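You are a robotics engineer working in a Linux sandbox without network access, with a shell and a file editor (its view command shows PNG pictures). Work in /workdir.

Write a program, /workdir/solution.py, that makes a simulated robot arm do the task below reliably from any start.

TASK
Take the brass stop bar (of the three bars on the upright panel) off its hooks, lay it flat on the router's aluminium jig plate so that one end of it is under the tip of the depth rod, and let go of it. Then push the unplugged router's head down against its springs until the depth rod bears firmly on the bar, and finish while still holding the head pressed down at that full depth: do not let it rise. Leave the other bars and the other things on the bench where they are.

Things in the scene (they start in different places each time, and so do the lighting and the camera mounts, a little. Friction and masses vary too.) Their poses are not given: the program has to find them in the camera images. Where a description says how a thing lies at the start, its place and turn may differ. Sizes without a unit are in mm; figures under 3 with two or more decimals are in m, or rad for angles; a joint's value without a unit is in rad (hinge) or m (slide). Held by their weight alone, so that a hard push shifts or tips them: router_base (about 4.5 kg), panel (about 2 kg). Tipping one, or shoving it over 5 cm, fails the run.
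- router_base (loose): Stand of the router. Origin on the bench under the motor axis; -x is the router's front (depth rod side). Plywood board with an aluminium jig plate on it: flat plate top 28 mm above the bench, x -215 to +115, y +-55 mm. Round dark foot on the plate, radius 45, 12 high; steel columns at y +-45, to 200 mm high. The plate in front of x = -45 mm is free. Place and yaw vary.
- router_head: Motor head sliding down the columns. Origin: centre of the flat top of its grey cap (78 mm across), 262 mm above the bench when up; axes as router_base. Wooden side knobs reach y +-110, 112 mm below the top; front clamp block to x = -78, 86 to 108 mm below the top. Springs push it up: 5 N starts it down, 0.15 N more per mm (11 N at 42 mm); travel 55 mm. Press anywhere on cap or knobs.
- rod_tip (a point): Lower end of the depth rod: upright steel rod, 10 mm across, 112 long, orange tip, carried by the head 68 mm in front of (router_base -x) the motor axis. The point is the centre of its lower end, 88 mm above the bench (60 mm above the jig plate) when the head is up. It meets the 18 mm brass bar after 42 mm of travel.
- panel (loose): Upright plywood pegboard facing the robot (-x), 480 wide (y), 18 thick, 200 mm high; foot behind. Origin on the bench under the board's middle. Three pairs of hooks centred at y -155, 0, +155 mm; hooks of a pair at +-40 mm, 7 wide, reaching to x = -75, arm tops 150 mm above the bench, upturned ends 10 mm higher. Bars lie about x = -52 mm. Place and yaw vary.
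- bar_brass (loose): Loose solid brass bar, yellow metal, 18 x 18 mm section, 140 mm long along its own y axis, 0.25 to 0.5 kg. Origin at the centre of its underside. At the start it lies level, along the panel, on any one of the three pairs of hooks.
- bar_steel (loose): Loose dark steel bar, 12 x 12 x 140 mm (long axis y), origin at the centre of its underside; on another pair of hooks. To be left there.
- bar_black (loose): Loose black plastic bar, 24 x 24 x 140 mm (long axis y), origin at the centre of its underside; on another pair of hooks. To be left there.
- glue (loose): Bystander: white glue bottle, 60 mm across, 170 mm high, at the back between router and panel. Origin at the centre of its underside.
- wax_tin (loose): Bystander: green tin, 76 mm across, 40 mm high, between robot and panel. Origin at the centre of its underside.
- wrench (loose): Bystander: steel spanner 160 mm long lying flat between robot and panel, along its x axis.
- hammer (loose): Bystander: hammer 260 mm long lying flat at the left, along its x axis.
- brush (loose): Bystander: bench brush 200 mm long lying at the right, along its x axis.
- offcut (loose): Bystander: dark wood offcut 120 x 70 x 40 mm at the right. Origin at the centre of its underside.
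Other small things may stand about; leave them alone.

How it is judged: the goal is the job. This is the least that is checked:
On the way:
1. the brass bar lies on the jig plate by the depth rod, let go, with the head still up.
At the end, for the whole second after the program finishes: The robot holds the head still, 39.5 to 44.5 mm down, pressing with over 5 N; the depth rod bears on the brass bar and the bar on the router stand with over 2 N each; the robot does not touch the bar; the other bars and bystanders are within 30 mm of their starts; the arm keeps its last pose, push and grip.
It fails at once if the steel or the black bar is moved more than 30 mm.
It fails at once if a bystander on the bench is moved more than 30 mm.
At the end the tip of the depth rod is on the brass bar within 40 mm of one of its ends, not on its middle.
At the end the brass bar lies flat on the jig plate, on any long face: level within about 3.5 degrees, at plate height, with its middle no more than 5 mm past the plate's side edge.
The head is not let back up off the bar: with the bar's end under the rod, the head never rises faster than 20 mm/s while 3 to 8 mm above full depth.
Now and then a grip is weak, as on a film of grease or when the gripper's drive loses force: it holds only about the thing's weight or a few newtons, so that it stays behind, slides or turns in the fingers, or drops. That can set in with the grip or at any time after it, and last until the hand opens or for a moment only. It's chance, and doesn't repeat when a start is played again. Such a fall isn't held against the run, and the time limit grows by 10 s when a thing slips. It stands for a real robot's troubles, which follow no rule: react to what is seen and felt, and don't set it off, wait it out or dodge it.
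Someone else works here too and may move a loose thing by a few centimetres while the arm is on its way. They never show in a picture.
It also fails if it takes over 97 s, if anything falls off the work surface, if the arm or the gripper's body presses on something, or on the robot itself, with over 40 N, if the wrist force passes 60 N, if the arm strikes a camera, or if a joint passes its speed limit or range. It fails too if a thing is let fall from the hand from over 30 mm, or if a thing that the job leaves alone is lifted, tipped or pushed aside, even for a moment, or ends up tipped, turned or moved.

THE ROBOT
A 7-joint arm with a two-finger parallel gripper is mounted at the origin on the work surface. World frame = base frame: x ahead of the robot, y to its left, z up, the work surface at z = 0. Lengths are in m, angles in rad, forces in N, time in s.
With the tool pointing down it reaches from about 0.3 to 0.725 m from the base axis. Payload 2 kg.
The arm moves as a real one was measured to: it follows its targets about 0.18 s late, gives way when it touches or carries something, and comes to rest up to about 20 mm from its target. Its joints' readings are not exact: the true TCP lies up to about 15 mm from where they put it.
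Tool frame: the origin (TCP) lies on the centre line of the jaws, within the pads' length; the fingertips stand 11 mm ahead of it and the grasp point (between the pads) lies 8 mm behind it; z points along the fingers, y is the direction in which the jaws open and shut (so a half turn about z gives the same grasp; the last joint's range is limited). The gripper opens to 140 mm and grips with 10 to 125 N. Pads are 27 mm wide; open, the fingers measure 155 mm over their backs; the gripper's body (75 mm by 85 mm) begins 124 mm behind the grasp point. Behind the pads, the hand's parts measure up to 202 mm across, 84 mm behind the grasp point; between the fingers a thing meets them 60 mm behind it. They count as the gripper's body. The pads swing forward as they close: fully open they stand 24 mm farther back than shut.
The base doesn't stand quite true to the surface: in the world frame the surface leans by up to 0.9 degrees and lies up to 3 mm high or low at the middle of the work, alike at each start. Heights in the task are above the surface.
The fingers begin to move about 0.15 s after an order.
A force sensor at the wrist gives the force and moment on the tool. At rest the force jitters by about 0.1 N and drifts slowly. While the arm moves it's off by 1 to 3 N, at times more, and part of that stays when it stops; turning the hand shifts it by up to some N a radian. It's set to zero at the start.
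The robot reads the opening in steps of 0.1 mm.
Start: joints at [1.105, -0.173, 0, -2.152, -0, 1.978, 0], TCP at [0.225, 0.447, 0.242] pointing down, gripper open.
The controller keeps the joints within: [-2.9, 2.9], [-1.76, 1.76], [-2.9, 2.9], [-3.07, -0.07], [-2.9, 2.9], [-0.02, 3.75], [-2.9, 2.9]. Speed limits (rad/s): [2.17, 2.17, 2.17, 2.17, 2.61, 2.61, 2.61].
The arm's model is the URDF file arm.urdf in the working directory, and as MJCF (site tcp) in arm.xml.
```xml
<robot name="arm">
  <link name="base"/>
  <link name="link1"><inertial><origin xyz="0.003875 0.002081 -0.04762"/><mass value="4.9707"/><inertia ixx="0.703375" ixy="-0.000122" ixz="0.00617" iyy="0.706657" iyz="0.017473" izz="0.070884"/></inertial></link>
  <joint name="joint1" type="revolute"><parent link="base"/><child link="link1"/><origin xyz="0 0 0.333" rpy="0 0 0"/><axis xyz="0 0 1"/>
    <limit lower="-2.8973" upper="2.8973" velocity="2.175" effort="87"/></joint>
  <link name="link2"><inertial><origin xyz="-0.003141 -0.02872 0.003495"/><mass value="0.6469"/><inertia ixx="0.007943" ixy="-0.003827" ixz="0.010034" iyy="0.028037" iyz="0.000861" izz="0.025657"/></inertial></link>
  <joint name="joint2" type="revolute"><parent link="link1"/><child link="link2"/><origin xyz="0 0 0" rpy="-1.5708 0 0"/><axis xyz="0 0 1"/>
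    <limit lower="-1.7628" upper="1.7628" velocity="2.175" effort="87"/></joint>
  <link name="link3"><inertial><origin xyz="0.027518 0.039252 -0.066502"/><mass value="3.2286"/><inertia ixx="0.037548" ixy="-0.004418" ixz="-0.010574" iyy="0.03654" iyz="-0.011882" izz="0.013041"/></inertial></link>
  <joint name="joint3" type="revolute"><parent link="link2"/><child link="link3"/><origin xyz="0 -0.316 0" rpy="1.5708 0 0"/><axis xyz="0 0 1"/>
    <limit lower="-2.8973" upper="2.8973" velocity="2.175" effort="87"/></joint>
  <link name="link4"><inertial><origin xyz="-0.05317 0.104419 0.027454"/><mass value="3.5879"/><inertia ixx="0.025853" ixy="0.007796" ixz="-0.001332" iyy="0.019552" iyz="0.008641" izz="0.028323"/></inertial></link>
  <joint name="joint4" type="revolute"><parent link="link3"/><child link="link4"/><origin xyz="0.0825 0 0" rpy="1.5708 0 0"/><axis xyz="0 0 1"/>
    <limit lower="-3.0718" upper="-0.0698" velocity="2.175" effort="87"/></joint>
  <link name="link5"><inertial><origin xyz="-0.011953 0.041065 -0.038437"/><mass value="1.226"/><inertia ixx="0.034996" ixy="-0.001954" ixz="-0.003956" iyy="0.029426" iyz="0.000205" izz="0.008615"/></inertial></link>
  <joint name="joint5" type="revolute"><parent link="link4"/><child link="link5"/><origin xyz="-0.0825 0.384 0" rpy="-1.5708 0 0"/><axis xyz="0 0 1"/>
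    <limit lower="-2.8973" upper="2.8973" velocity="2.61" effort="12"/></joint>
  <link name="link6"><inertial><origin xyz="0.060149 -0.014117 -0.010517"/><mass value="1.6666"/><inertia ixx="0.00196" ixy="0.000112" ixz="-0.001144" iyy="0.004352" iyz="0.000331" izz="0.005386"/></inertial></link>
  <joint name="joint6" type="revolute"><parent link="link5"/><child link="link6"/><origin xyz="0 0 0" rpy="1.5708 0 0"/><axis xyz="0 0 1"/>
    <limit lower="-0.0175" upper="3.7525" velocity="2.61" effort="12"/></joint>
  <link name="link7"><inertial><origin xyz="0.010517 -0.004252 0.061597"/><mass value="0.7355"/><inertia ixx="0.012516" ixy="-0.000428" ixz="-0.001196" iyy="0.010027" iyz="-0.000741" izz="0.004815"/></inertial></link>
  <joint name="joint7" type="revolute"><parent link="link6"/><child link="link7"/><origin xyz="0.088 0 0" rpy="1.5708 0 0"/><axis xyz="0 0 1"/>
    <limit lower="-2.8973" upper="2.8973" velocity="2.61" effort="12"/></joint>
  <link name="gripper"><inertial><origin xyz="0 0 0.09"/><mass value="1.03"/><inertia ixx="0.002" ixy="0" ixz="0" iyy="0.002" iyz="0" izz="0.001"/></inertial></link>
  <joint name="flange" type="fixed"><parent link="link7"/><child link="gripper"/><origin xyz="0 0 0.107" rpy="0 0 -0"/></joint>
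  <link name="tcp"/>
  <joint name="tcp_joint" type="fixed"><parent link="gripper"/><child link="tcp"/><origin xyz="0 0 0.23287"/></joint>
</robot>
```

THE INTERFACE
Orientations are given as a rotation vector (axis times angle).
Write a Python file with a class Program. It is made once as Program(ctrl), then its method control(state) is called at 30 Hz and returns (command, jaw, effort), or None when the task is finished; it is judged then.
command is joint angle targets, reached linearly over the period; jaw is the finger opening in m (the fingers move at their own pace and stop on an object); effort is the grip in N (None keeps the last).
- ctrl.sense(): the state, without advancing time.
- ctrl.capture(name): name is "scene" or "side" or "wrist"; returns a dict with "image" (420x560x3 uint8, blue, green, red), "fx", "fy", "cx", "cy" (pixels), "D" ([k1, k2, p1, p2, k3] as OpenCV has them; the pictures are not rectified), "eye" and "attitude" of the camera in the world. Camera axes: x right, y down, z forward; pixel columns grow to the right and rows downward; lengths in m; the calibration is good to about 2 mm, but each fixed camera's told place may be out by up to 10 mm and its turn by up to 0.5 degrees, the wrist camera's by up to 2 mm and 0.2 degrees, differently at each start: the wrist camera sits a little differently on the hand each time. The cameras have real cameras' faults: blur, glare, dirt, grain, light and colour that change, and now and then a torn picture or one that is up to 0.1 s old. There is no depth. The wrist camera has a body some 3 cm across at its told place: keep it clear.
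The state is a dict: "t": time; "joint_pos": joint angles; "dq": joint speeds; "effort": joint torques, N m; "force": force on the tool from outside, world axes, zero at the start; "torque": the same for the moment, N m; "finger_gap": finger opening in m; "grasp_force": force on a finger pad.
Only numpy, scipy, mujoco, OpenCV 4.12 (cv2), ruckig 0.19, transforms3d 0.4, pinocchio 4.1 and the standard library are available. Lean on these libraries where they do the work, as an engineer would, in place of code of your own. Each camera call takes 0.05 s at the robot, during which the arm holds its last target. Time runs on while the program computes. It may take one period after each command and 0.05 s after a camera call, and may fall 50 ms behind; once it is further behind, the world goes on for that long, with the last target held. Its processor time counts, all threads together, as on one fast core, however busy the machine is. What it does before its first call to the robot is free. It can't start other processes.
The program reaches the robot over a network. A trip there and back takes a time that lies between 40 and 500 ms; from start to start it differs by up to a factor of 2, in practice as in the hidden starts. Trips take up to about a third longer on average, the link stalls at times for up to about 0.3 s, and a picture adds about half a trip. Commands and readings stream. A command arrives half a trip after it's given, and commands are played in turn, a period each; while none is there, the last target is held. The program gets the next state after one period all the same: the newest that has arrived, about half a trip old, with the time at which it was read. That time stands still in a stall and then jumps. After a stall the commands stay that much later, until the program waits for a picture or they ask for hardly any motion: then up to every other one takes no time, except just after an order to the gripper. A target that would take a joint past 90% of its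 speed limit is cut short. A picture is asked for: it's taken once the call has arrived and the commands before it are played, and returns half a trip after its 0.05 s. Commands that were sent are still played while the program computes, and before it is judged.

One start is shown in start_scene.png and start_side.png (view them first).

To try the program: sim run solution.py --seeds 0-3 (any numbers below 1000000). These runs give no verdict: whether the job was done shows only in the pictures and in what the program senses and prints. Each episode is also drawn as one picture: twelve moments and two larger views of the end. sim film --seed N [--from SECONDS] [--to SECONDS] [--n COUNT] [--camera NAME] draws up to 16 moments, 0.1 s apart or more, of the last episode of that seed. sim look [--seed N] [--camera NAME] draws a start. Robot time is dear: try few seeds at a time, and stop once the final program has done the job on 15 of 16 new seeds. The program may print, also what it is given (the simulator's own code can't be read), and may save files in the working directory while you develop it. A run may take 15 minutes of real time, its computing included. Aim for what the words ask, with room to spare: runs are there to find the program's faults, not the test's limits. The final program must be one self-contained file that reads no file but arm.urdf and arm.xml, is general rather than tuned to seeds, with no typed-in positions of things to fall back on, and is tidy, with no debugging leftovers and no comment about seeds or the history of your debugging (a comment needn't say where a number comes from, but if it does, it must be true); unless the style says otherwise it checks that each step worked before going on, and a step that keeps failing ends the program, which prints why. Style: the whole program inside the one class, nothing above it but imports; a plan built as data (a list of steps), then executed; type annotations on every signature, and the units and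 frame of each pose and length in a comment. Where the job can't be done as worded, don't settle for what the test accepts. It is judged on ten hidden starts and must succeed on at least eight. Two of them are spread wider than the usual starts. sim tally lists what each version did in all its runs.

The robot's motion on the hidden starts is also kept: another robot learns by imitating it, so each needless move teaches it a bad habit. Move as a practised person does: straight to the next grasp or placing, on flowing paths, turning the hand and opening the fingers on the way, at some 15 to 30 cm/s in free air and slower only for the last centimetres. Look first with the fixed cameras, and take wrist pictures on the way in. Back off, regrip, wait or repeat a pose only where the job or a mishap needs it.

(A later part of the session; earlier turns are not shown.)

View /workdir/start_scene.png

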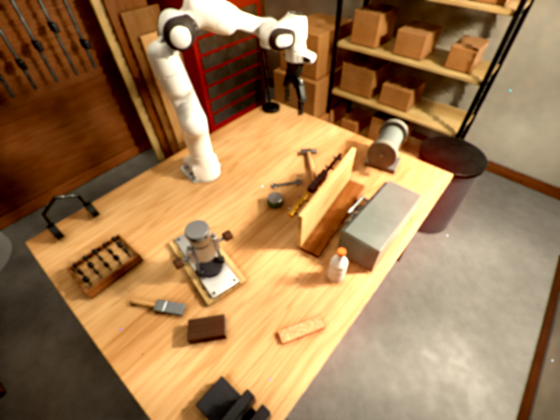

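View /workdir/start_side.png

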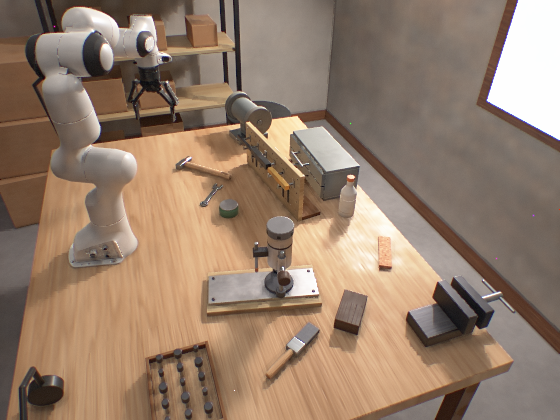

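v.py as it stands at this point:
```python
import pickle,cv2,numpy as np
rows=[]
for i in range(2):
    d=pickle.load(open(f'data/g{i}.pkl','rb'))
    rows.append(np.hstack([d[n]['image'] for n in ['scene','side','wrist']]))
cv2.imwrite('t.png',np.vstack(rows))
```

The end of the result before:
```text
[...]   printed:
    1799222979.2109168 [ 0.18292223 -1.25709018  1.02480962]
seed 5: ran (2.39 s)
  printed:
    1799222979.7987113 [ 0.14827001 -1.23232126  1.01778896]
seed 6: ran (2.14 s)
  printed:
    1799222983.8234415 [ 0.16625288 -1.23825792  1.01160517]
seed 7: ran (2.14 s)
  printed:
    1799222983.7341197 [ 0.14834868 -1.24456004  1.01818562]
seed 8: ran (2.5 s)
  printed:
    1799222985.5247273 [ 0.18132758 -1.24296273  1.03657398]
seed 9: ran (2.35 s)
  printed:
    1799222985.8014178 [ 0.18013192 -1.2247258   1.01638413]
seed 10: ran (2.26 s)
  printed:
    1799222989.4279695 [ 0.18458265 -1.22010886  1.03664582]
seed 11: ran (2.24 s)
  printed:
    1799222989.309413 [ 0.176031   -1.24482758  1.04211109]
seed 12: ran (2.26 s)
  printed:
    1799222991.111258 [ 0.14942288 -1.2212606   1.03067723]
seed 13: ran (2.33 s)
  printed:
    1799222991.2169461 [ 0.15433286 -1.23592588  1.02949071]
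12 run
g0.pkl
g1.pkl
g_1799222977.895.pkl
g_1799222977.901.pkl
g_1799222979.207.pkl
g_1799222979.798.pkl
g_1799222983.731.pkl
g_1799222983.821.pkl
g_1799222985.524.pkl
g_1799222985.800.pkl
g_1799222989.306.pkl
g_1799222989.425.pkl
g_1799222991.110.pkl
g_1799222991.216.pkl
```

```bash
cd /workdir/data; mv g_*77.901.pkl g2.pkl; mv g_*77.895.pkl g3.pkl; mv g_*79.207.pkl g4.pkl; mv g_*79.798.pkl g5.pkl; mv g_*83.821.pkl g6.pkl; mv g_*83.731.pkl g7.pkl; mv g_*85.524.pkl g8.pkl; mv g_*85.800.pkl g9.pkl; mv g_*89.425.pkl g10.pkl; mv g_*89.306.pkl g11.pkl; mv g_*91.110.pkl g12.pkl; mv g_*91.216.pkl g13.pkl; cd ..
cat > v.py <<'E'
import pickle,cv2,numpy as np
for n,sl in [('side',np.s_[80:360,130:410]),('scene',np.s_[90:370,130:410]),('wrist',np.s_[:,:420])]:
    im=[cv2.resize(pickle.load(open(f'data/g{i}.pkl','rb'))[n]['image'][sl],(448,448),interpolation=2) for i in range(2,14)]
    cv2.imwrite(f't_{n}.png',np.vstack([np.hstack(im[k:k+4]) for k in (0,4,8)]))
E
python v.py
```

View /workdir/t_side.png

View /workdir/t_scene.png

View /workdir/t_wrist.png

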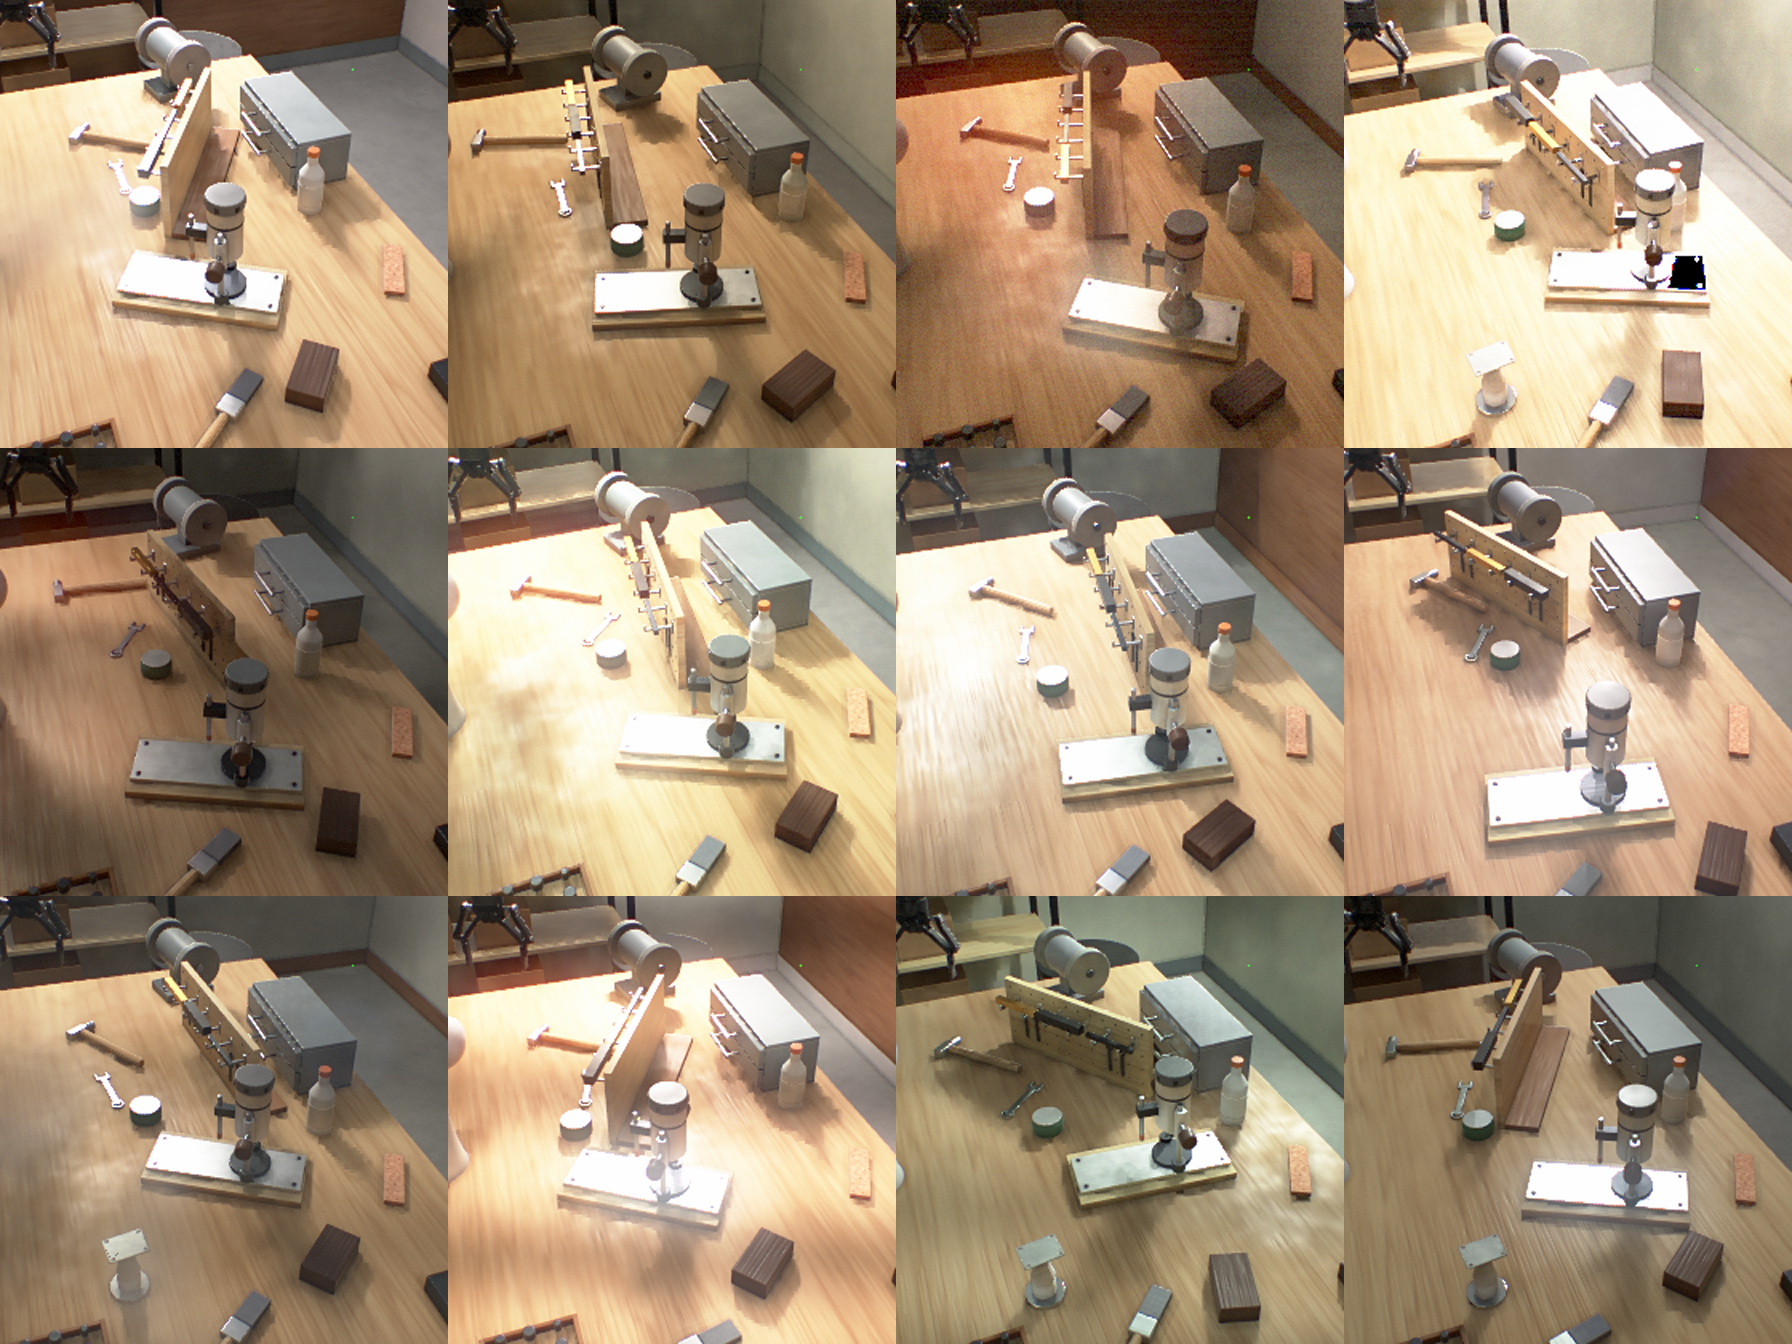

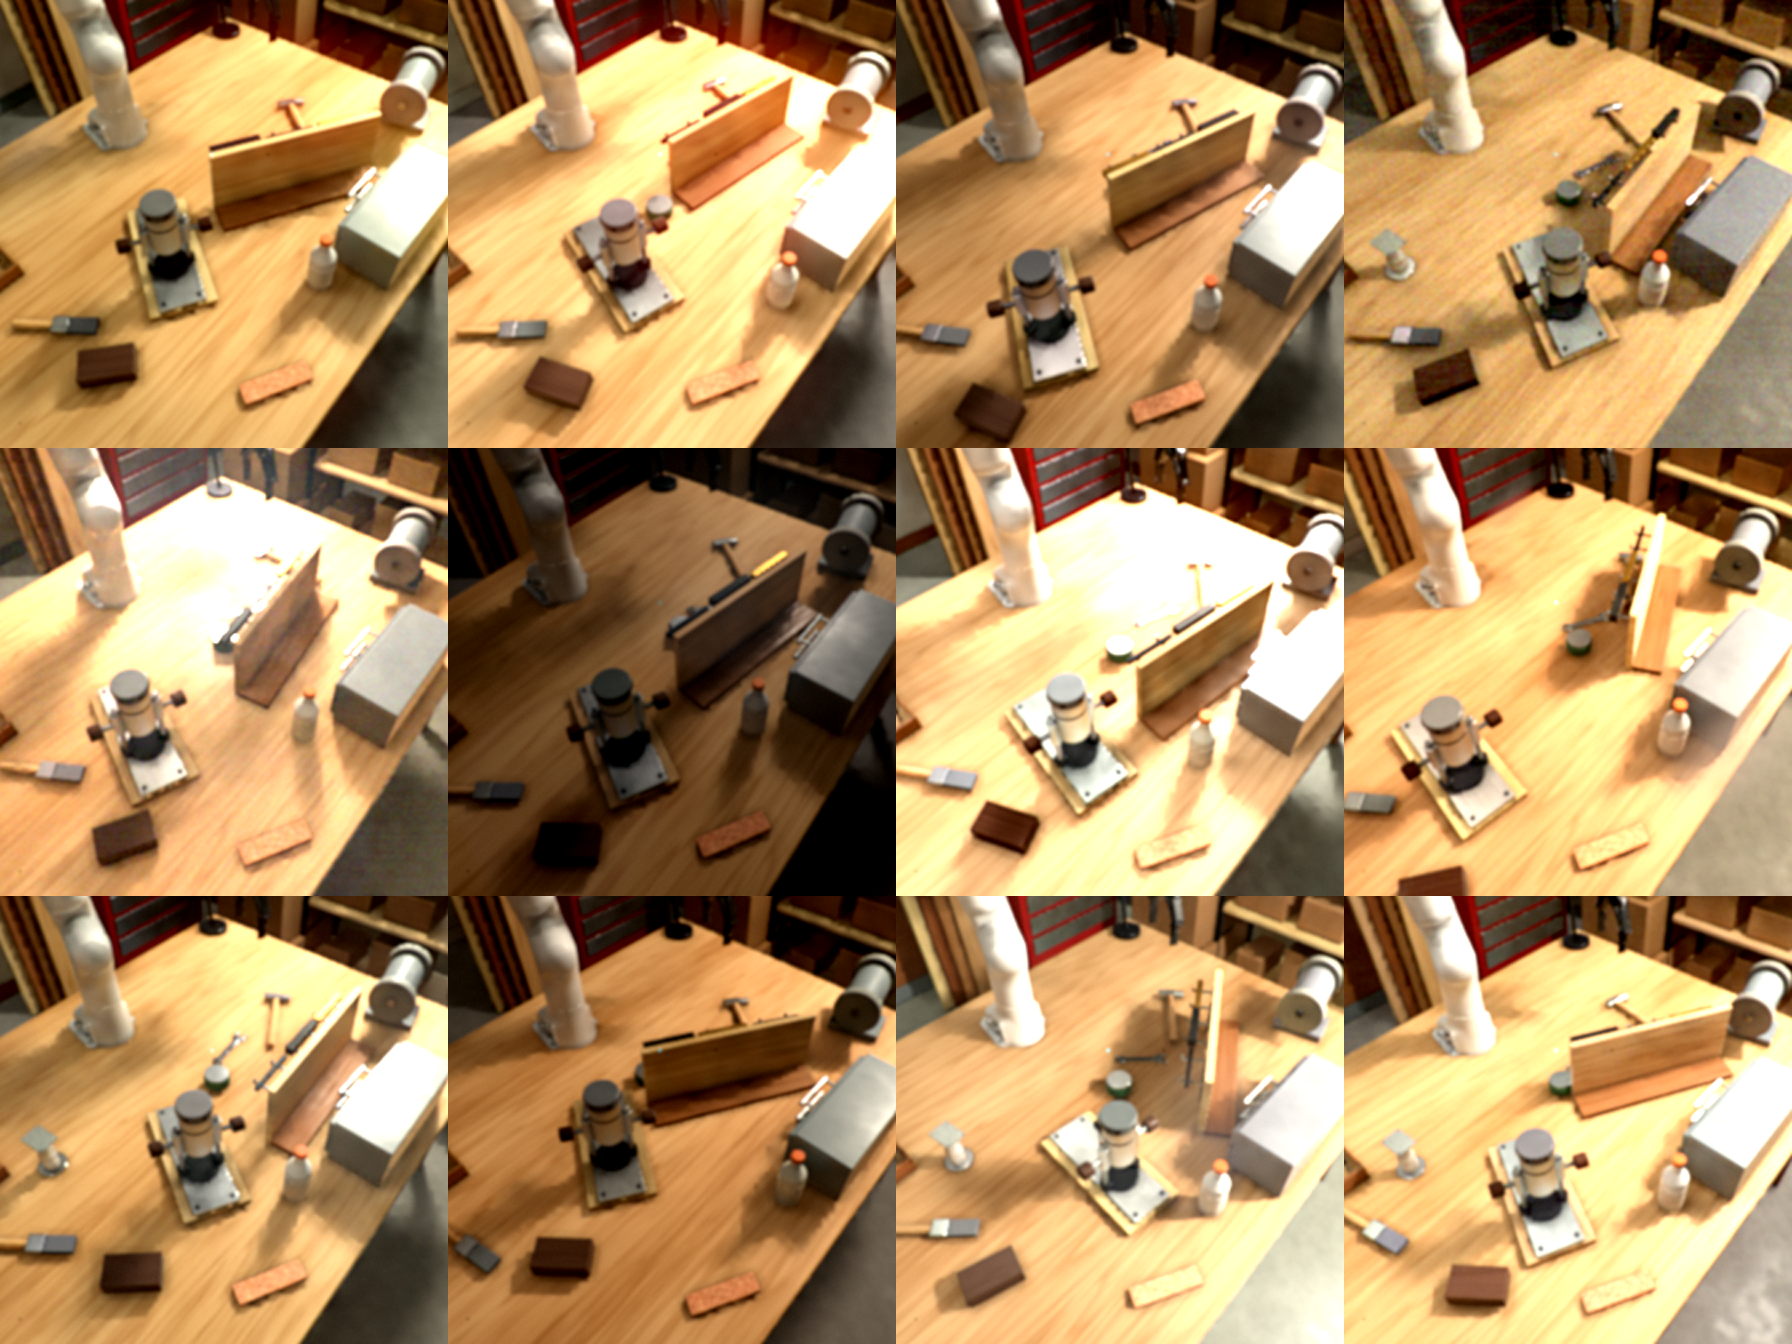

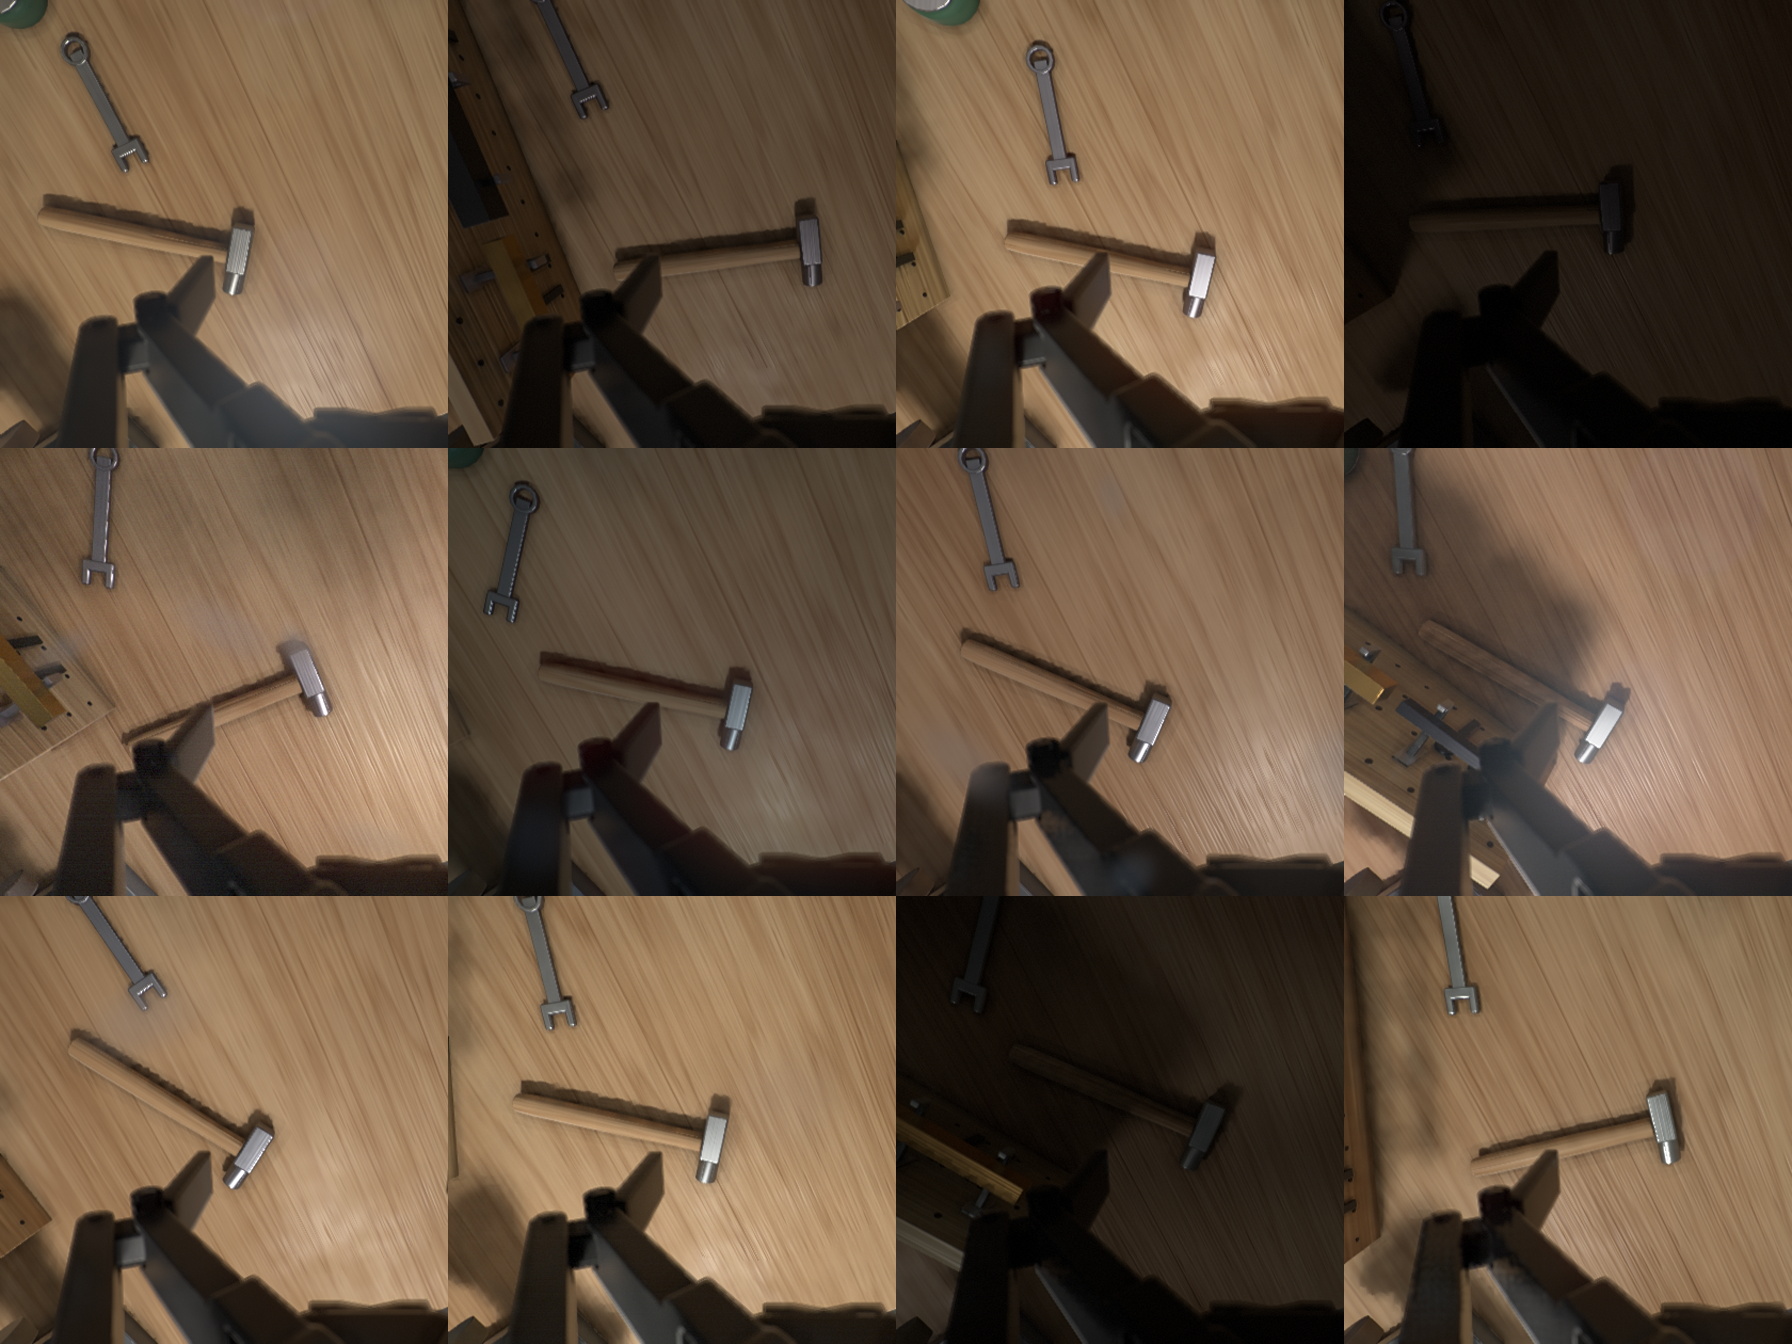

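```bash
cd /workdir; cat > per.py <<'E'
import numpy as np, cv2, mujoco, time, pickle
from scipy.spatial.transform import Rotation
cv2.setNumThreads(1)
def rz(a): c,s=np.cos(a),np.sin(a); return np.array([[c,-s,0],[s,c,0],[0,0,1.]])
def make(boxes,cyls,step):
    xml=''; P=[];T=[];W=[]
    for *b,w in boxes:
        b=np.array(b,float).reshape(3,2)/1e3; c=b.mean(1); h=(b[:,1]-b[:,0])/2
        xml+='<geom type="box" pos="%f %f %f" size="%f %f %f"/>'%(*c,*h)
        for a in range(3):
            n=max(1,round(2*h[a]/step)); u,v=(a+1)%3,(a+2)%3
            for su in(-1,1):
                for sv in(-1,1):
                    p=np.tile(c,(n,1)); p[:,a]+=h[a]*((np.arange(n)+.5)/n*2-1); p[:,u]+=su*h[u]; p[:,v]+=sv*h[v]
                    P.append(p);T.append(np.tile(np.eye(3)[a],(n,1)));W.append(np.full(n,w))
    for x,y,r,z0,z1,w in cyls:
        x,y,r,z0,z1=np.array([x,y,r,z0,z1])/1e3
        xml+='<geom type="cylinder" pos="%f %f %f" size="%f %f"/>'%(x,y,(z0+z1)/2,r,(z1-z0)/2)
        n=max(6,round(6.28*r/step)); a=np.arange(n)*2*np.pi/n
        for z in(z0,z1):
            P.append(np.c_[x+r*np.cos(a),y+r*np.sin(a),np.full(n,z)]);T.append(np.c_[-np.sin(a),np.cos(a),0*a]);W.append(np.full(n,w))
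    m=mujoco.MjModel.from_xml_string(f'<mujoco><worldbody>{xml}</worldbody></mujoco>'); d=mujoco.MjData(m); mujoco.mj_forward(m,d)
    P,T,W=np.vstack(P),np.vstack(T),np.concatenate(W); k=W>0
    return dict(m=m,d=d,P=P[k],T=T[k],W=W[k],cyls=cyls,step=step)
def edges(M,eye):
    P,T,W=[M['P']],[M['T']],[M['W']]
    for x,y,r,z0,z1,w in M['cyls']:
        if w==0: continue
        c=np.array([x,y])/1e3; v=eye[:2]-c; L=np.hypot(*v)
        if L<=r/1e3: continue
        n=max(1,round((z1-z0)/1e3/M['step'])); z=(z0+(z1-z0)*(np.arange(n)+.5)/n)/1e3
        for s in(-1,1):
            a=np.arctan2(v[1],v[0])+s*np.arccos(r/1e3/L)
            P.append(np.c_[np.full(n,c[0]+r/1e3*np.cos(a)),np.full(n,c[1]+r/1e3*np.sin(a)),z]);T.append(np.tile([0,0,1.],(n,1)));W.append(np.full(n,w))
    P,T,W=np.vstack(P),np.vstack(T),np.concatenate(W)
    v=P-eye; L=np.linalg.norm(v,axis=1); v=v/L[:,None]; g=np.zeros(len(P),np.int32); dist=np.zeros(len(P))
    mujoco.mj_multiRay(M['m'],M['d'],eye,v.ravel(),None,1,-1,g,dist,None,len(P),10.)
    k=(dist<0)|(dist>L-.002)
    return P[k],T[k],W[k]
def view(c):
    K=np.array([[c['fx'],0,c['cx']],[0,c['fy'],c['cy']],[0,0,1]])
    im=cv2.undistort(c['image'],K,c['D'])
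    f=cv2.GaussianBlur(im.astype(np.float32),(0,0),0.8)
    f=np.log(f+0.15*f.mean()+1)
    gx=cv2.Sobel(f,-1,1,0,scale=1/8);gy=cv2.Sobel(f,-1,0,1,scale=1/8)
    one=np.ones((1,3),np.float32)
    xx,xy,yy=[cv2.GaussianBlur(cv2.transform(a,one),(0,0),0.7) for a in(gx*gx,gx*gy,gy*gy)]
    mag=np.sqrt(xx+yy); lev=1.5*np.median(mag[::4,::4])+0.7*cv2.blur(mag,(21,21))+1e-4
    s=mag*mag/(mag*mag+lev*lev)/(xx+yy+1e-9)
    a,b=(xx-yy)*s,2*xy*s; coh=np.hypot(a,b)+1e-9
    E=[]
    for k in range(12):
        u=np.maximum(a*np.float32(np.cos(k*np.pi/6))+b*np.float32(np.sin(k*np.pi/6)),0)/coh
        u*=u
        E.append(u*u*coh)
    return dict(im=im,K=K,R=Rotation.from_rotvec(c['attitude']).as_matrix(),eye=np.array(c['eye']),E={0:np.array(E)})
def maps(V,r):
    if r not in V['E']:
        k=cv2.getStructuringElement(cv2.MORPH_ELLIPSE,(2*r+1,2*r+1))
        V['E'][r]=np.array([cv2.GaussianBlur(cv2.dilate(e,k),(0,0),r*.6) for e in V['E'][0]])
    return V['E'][r]
def proj(V,P):
    c=(P-V['eye'])@V['R']@V['K'].T
    return c[...,:2]/c[...,2:]
def score(V,ed,poses,r):
    P,T,W=ed; E=maps(V,r); h,w=E.shape[1:]
    A=V['K']@V['R'].T; c,s=np.cos(poses[:,3]),np.sin(poses[:,3])
    M=np.stack([np.outer(c,A[:,0])+np.outer(s,A[:,1]),np.outer(c,A[:,1])-np.outer(s,A[:,0]),np.tile(A[:,2],(len(c),1)),(poses[:,:3]-V['eye'])@A.T],2).astype(np.float32)
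    X=(M.reshape(-1,4)@np.c_[P,np.ones(len(P))].T.astype(np.float32)).reshape(len(c),3,-1)
    u,v=X[:,0]/X[:,2],X[:,1]/X[:,2]
    m=poses.mean(0); Pw=P@rz(m[3]).T+m[:3]; d=proj(V,Pw+1e-3*T@rz(m[3]).T)-proj(V,Pw)
    b=np.round(np.arctan2(-d[:,0],d[:,1])*12/np.pi).astype(int)%12
    wt=W*np.linalg.norm(d,axis=1)
    v=np.where((v<1)|(v>h-2),-1e4,v)+(b*h).astype(np.float32)
    return cv2.remap(E.reshape(-1,w),u,v,cv2.INTER_LINEAR)@(wt/wt.sum()).astype(np.float32)
def grid(c,half,n):
    return np.stack(np.meshgrid(*[np.linspace(a-h,a+h,k) if k>1 else [a] for a,h,k in zip(c,half,n)],indexing='ij'),-1).reshape(-1,4)
def total(M,Vs,poses,r):
    m=poses.mean(0)
    return sum(score(V,edges(M,rz(m[3]).T@(V['eye']-m[:3])),poses,r) for V in Vs)/len(Vs)
def survey(Mc,M,Vs):
    G=[grid([.55,0,0,y],[.25,.54,0,0],[29,61,1,1]) for y in np.radians(np.arange(-54,55,6))]
    S=np.concatenate([total(Mc,Vs,g,3) for g in G]); G=np.vstack(G); out=[]
    for _ in range(8):
        p=G[S.argmax()]; S[(np.abs(G-p)<[.03,.03,1,.15]).all(1)]=0
        g=grid(p,[.02,.02,0,.08],[7,7,1,7]); s=total(M,Vs,g,2); p=g[s.argmax()]
        sc=[];ps=[]
        for V in Vs:
            g=grid(p,[.016,.016,0,.03],[9,9,1,5]); s=total(M,[V],g,0); sc.append(s.max()); ps.append(g[s.argmax()])
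        out.append((np.mean(sc),np.mean(ps,0),ps))
    return sorted(out,key=lambda o:-o[0])
def draw(V,M,p,im,z,col=(0,255,0)):
    P,T,W=edges(M,rz(p[3]).T@(V['eye']-p[:3]))
    for q in proj(V,P@rz(p[3]).T+p[:3]): cv2.circle(im,tuple(np.round((q+.5)*z-.5).astype(int)),1,col,-1)
RB=[(-215,115,-55,55,20,28,1),(-220,120,-75,75,0,20,.6),(-78,-35,-12,12,154,176,1),(-15,15,80,110,135,165,1),(-15,15,-110,-80,135,165,1)]
RC=[(0,0,45,28,40,1),(0,0,39,232,262,1.5),(0,0,37,110,232,.5),(-68,0,5,88,200,1),(0,45,6,40,200,0),(0,-45,6,40,200,0)]
PB=[(-9,9,-240,240,0,200,1),(9,100,-240,240,0,12,1)]+[(-61,-43,y-70,y+70,150,168,.5) for y in(-155,0,155)]
if __name__=='__main__':
    Ms=[(make(RB,RC,.03),make(RB,RC,.012)),(make(PB,[],.04),make(PB,[],.015))]
    ims={'side':[],'scene':[]}
    for i in range(14):
        d=pickle.load(open(f'data/g{i}.pkl','rb')); t=time.time()
        Vs=[view(d[n]) for n in('side','scene')]; t1=time.time()
        o=[survey(a,b,Vs) for a,b in Ms]
        print(i,round(t1-t,2),round(time.time()-t1,2),*[(x[0][1].round(3),np.round([y[0] for y in x[:4]],2)) for x in o])
        for k,(n,sl) in enumerate([('side',np.s_[160:720,260:820]),('scene',np.s_[180:740,260:820])]):
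            im=cv2.resize(Vs[k]['im'],None,fx=2,fy=2,interpolation=2)
            for x,M in zip(o,Ms): draw(Vs[k],M[1],x[0][2][k],im,2)
            ims[n].append(im[sl])
    for n,im in ims.items(): cv2.imwrite(f't_{n}.png',np.vstack([np.hstack(im[k:k+4]) for k in (2,6,10)]))
E
export OMP_NUM_THREADS=1 OPENBLAS_NUM_THREADS=1; python per.py; python -c "
import mujoco,pickle,numpy as np
from scipy.spatial.transform import Rotation as R
print(mujoco.__version__)
m=mujoco.MjModel.from_xml_path('arm.xml');d=mujoco.MjData(m);g=pickle.load(open('data/g0.pkl','rb'));d.qpos[:]=g['s']['joint_pos'];mujoco.mj_kinematics(m,d)
X=d.site_xmat[0].reshape(3,3);print(X,d.site_xpos);print(X.T@(g['wrist']['eye']-d.site_xpos[0]));print(X.T@R.from_rotvec(g['wrist']['attitude']).as_matrix())"
```

```text
0 0.05 0.47 (array([ 0.54 , -0.395,  0.   , -0.594]), array([0.37, 0.37, 0.36, 0.33], dtype=float32)) (array([0.506, 0.235, 0.   , 0.352]), array([0.32, 0.32, 0.32, 0.31], dtype=float32))
1 0.05 0.43 (array([ 0.503, -0.147,  0.   , -0.071]), array([0.36, 0.36, 0.36, 0.32], dtype=float32)) (array([ 0.487,  0.275,  0.   , -0.12 ]), array([0.47, 0.47, 0.47, 0.46], dtype=float32))
2 0.03 0.41 (array([ 0.508, -0.253,  0.   , -0.543]), array([0.4 , 0.4 , 0.39, 0.39], dtype=float32)) (array([ 0.566,  0.174,  0.   , -0.524]), array([0.44, 0.44, 0.44, 0.41], dtype=float32))
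3 0.03 0.43 (array([ 0.545, -0.274,  0.   , -0.282]), array([0.42, 0.42, 0.42, 0.41], dtype=float32)) (array([ 0.465,  0.243,  0.   , -0.156]), array([0.43, 0.43, 0.42, 0.36], dtype=float32))
4 0.03 0.36 (array([ 0.563, -0.367,  0.   , -0.563]), array([0.37, 0.36, 0.36, 0.35], dtype=float32)) (array([ 0.519,  0.171,  0.   , -0.261]), array([0.43, 0.43, 0.43, 0.42], dtype=float32))
5 0.03 0.37 (array([ 0.668, -0.241,  0.   , -0.438]), array([0.36, 0.36, 0.36, 0.32], dtype=float32)) (array([0.619, 0.174, 0.   , 0.105]), array([0.33, 0.33, 0.3 , 0.3 ], dtype=float32))
6 0.03 0.37 (array([ 0.51 , -0.333,  0.   , -0.396]), array([0.37, 0.37, 0.37, 0.33], dtype=float32)) (array([0.526, 0.166, 0.   , 0.161]), array([0.32, 0.32, 0.31, 0.27], dtype=float32))
7 0.03 0.38 (array([ 0.561, -0.306,  0.   , -0.474]), array([0.37, 0.37, 0.36, 0.35], dtype=float32)) (array([ 0.577,  0.146,  0.   , -0.149]), array([0.4 , 0.4 , 0.4 , 0.39], dtype=float32))
8 0.03 0.38 (array([ 0.581, -0.317,  0.   , -0.179]), array([0.39, 0.34, 0.34, 0.33], dtype=float32)) (array([ 0.637,  0.092,  0.   , -0.114]), array([0.32, 0.31, 0.31, 0.24], dtype=float32))
9 0.03 0.36 (array([ 0.521, -0.403,  0.   , -0.175]), array([0.41, 0.39, 0.39, 0.34], dtype=float32)) (array([0.502, 0.316, 0.   , 0.438]), array([0.4 , 0.39, 0.39, 0.39], dtype=float32))
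10 0.03 0.34 (array([ 0.581, -0.196,  0.   , -0.524]), array([0.39, 0.35, 0.34, 0.33], dtype=float32)) (array([0.635, 0.214, 0.   , 0.082]), array([0.35, 0.35, 0.35, 0.27], dtype=float32))
11 0.02 0.37 (array([ 0.463, -0.242,  0.   , -0.577]), array([0.35, 0.32, 0.32, 0.31], dtype=float32)) (array([ 0.506,  0.155,  0.   , -0.533]), array([0.4 , 0.39, 0.39, 0.38], dtype=float32))
12 0.03 0.35 (array([ 0.625, -0.196,  0.   , -0.101]), array([0.4 , 0.39, 0.38, 0.36], dtype=float32)) (array([0.55 , 0.253, 0.   , 0.558]), array([0.38, 0.38, 0.37, 0.36], dtype=float32))
13 0.03 0.41 (array([ 0.617, -0.286,  0.   , -0.457]), array([0.44, 0.42, 0.41, 0.39], dtype=float32)) (array([ 0.534,  0.242,  0.   , -0.501]), array([0.49, 0.49, 0.49, 0.41], dtype=float32))
3.10.0
[[ 4.49133322e-01  8.93462419e-01 -2.04103915e-03]
 [ 8.93453246e-01 -4.49137959e-01 -4.04853295e-03]
 [-4.53392020e-03 -5.24200000e-06 -9.99989722e-01]] [[0.22450543 0.44662482 0.23982881]]
[-0.07811764  0.0196299  -0.21335966]
[[-7.45377412e-04  9.72569060e-01  2.32613129e-01]
 [-9.99999722e-01 -7.22198897e-04 -1.84808584e-04]
 [-1.17461658e-05 -2.32613203e-01  9.72569328e-01]]
```

View /workdir/t_side.png

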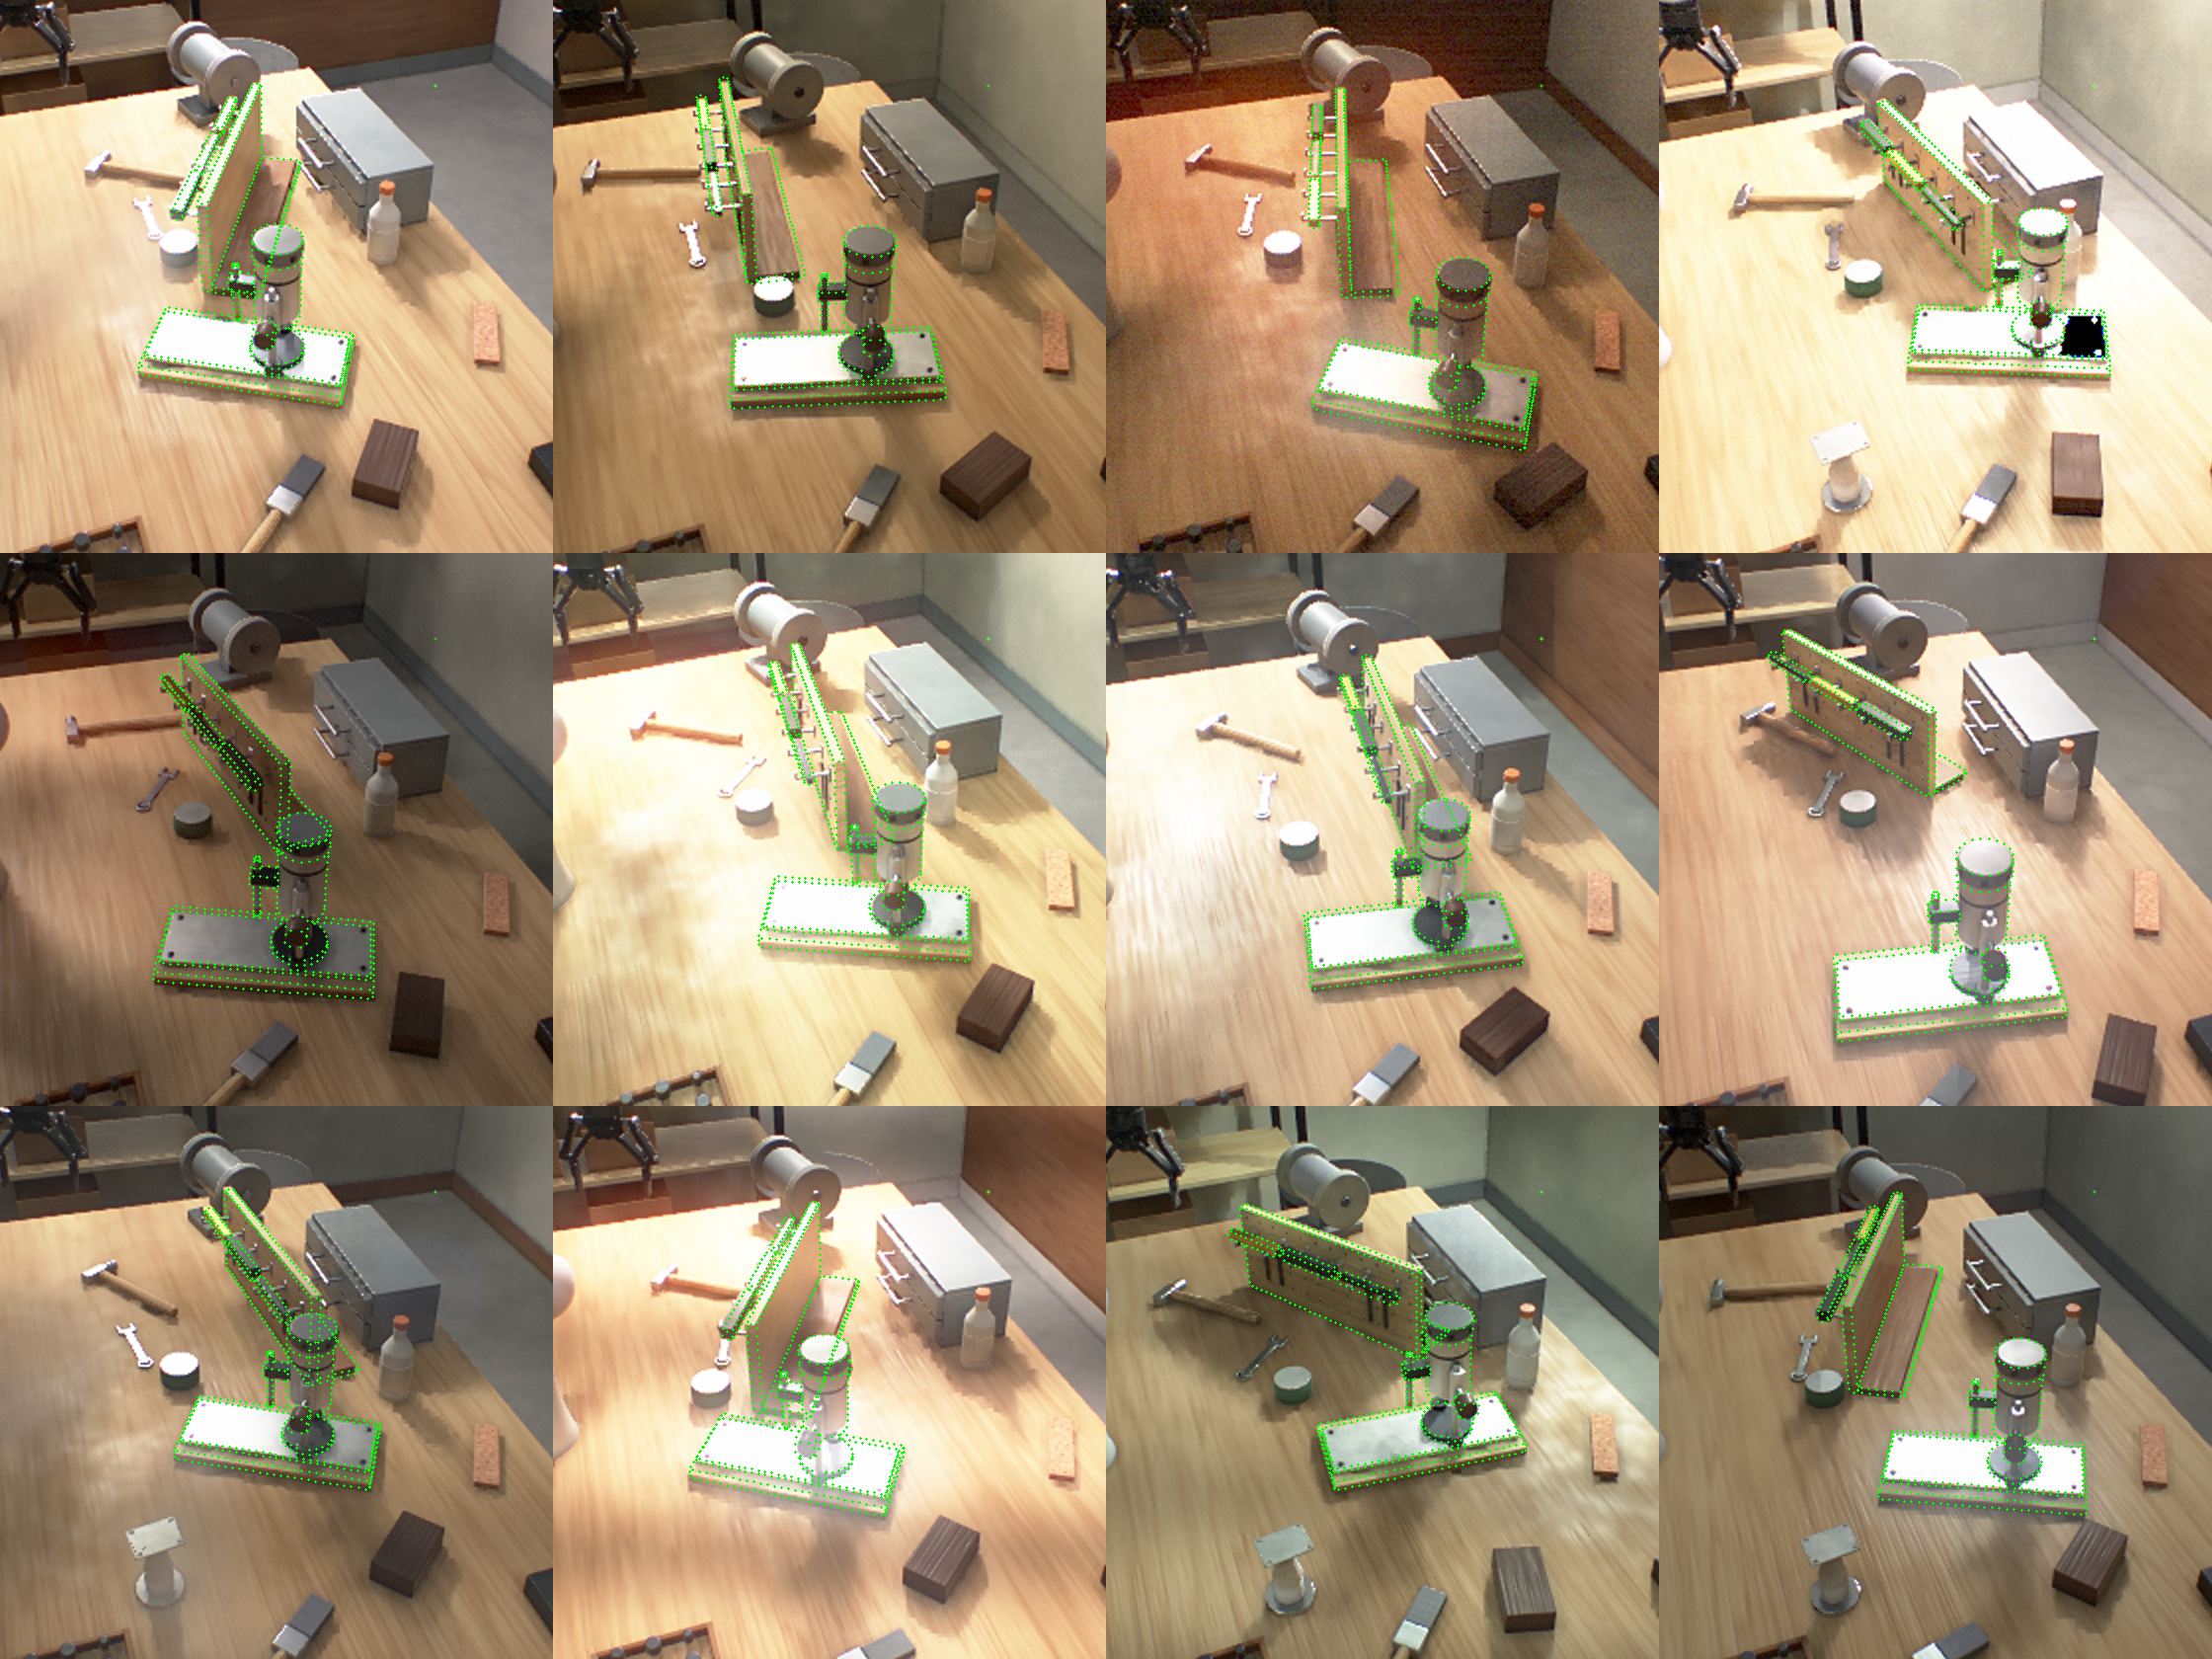

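```bash
cd /workdir; (sed '/^if __name__/,$d' per.py; cat <<'E'
class Program:
    def __init__(s,ctrl):
        s.c=ctrl; s.Ms=[(make(RB,RC,.03),make(RB,RC,.012)),(make(PB,[],.04),make(PB,[],.015))]
        s.m=mujoco.MjModel.from_xml_path('arm.xml'); s.d=mujoco.MjData(s.m)
        s.st=ctrl.sense(); s.q=s.st['joint_pos'].copy(); s.log=[]; s.pics=[]; s.jaw=.14; s.g=s.run()
    def fk(s,q):
        s.d.qpos[:]=q; mujoco.mj_kinematics(s.m,s.d); mujoco.mj_comPos(s.m,s.d); return s.d.site_xpos[0].copy(),s.d.site_xmat[0].reshape(3,3).copy()
    def ik(s,p):
        Rt=Rotation.from_euler('ZYX',[p[3],-p[4],np.pi]).as_matrix(); q=s.q.copy()
        for _ in range(3):
            x,R=s.fk(q); J=np.zeros((6,7)); mujoco.mj_jacSite(s.m,s.d,J[:3],J[3:],0); J[:,2]=0
            q+=np.linalg.lstsq(J,np.r_[p[:3]-x,Rotation.from_matrix(Rt@R.T).as_rotvec()],rcond=None)[0]
        return q
    def go(s,p,T,w=20):
        a=s.p.copy(); n=int(T*30)
        for k in range(1,n+1+w):
            u=min(1,k/n); s.p=a+(p-a)*(10*u**3-15*u**4+6*u**5); s.q=s.ik(s.p); yield
    def pic(s,tag): s.pics.append((tag,s.c.capture('wrist'),s.c.sense()))
    def run(s):
        cs=[s.c.capture(n) for n in('side','scene')]; Vs=[view(c) for c in cs]
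        r,p=[survey(a,b,Vs)[0][1] for a,b in s.Ms]; print(r,p)
        x,R=s.fk(s.q); s.p=np.r_[x,np.arctan2(R[1,0],R[0,0]),0]
        L=lambda o,x,y,z,yaw,t:np.r_[o[:3]+rz(o[3])@[x,y,z],o[3]+yaw,t]
        s.jaw=.045
        yield from s.go(L(p,-.052,0,.30,np.pi/2,.2),2.); s.pic('p0')
        yield from s.go(L(p,-.052,0,.235,np.pi/2,.2),.8); s.pic('p1')
        yield from s.go(L(p,-.052,-.155,.235,np.pi/2,.2),1.2); s.pic('p2')
        s.jaw=.018
        yield from s.go(L(r,-.19,0,.26,0,.2),2.2); s.pic('r0')
        yield from s.go(L(r,-.18,0,.13,0,.2),1.); s.pic('r1')
        yield from s.go(L(r,-.16,0,.32,0,.2),1.2,0); s.jaw=0
        yield from s.go(L(r,0,0,.31,0,0),1.2); f0=s.st['force'][2]
        for k in range(300):
            s.p[2]-=.02/30; s.q=s.ik(s.p); yield
            if s.st['force'][2]-f0>17: break
        yield from s.go(s.p,1,20)
        pickle.dump(dict(cs=cs,r=r,p=p,pics=s.pics,log=s.log),open('data/e_%.3f.pkl'%r[0],'wb'))
    def control(s,st):
        s.st=st
        try: next(s.g)
        except StopIteration: return None
        s.log.append((st,s.q.copy(),s.p.copy()))
        return s.q,s.jaw,40
E
) > ex.py; sim run ex.py --seeds 0-2; ls data pics; python -c "import matplotlib"
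```

```text
seed 0: ran (24.49 s, 0.41 s of it while the program computed)
  peaks (forces smoothed over 0.04 s; joint_speed as a share of its limit): {'wrist_N': 20.47, 'joint_speed': 0.63}
  printed:
    [ 0.53880952 -0.394       0.         -0.60165186] [0.50561905 0.23533333 0.         0.3524926 ]
seed 1: ran (25.77 s, 0.45 s of it while the program computed)
  peaks (forces smoothed over 0.04 s; joint_speed as a share of its limit): {'wrist_N': 21.2, 'joint_speed': 0.48}
  printed:
    [ 0.50414286 -0.14866667  0.         -0.07805309] [ 0.4872381   0.27466667  0.         -0.11971976]
seed 2: ran (25.26 s, 0.39 s of it while the program computed)
  peaks (forces smoothed over 0.04 s; joint_speed as a share of its limit): {'wrist_N': 22.67, 'joint_speed': 0.47}
  printed:
    [ 0.50761905 -0.25266667  0.         -0.54276544] [ 0.56571429  0.174       0.         -0.52359878]
seed 0 drawn, picture: /workdir/pics/film_17_0.png
seed 1 drawn, picture: /workdir/pics/film_17_1.png
seed 2 drawn, picture: /workdir/pics/film_17_2.png
3 run
data:
e_0.504.pkl
e_0.508.pkl
e_0.539.pkl
g0.pkl
g1.pkl
g10.pkl
g11.pkl
g12.pkl
g13.pkl
g2.pkl
g3.pkl
g4.pkl
g5.pkl
g6.pkl
g7.pkl
g8.pkl
g9.pkl

pics:
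film_17_0.png
film_17_1.png
film_17_2.png
look_1.png
look_2.png
Traceback (most recent call last):
  File "<string>", line 1, in <module>
    import matplotlib
ModuleNotFoundError: No module named 'matplotlib'
```

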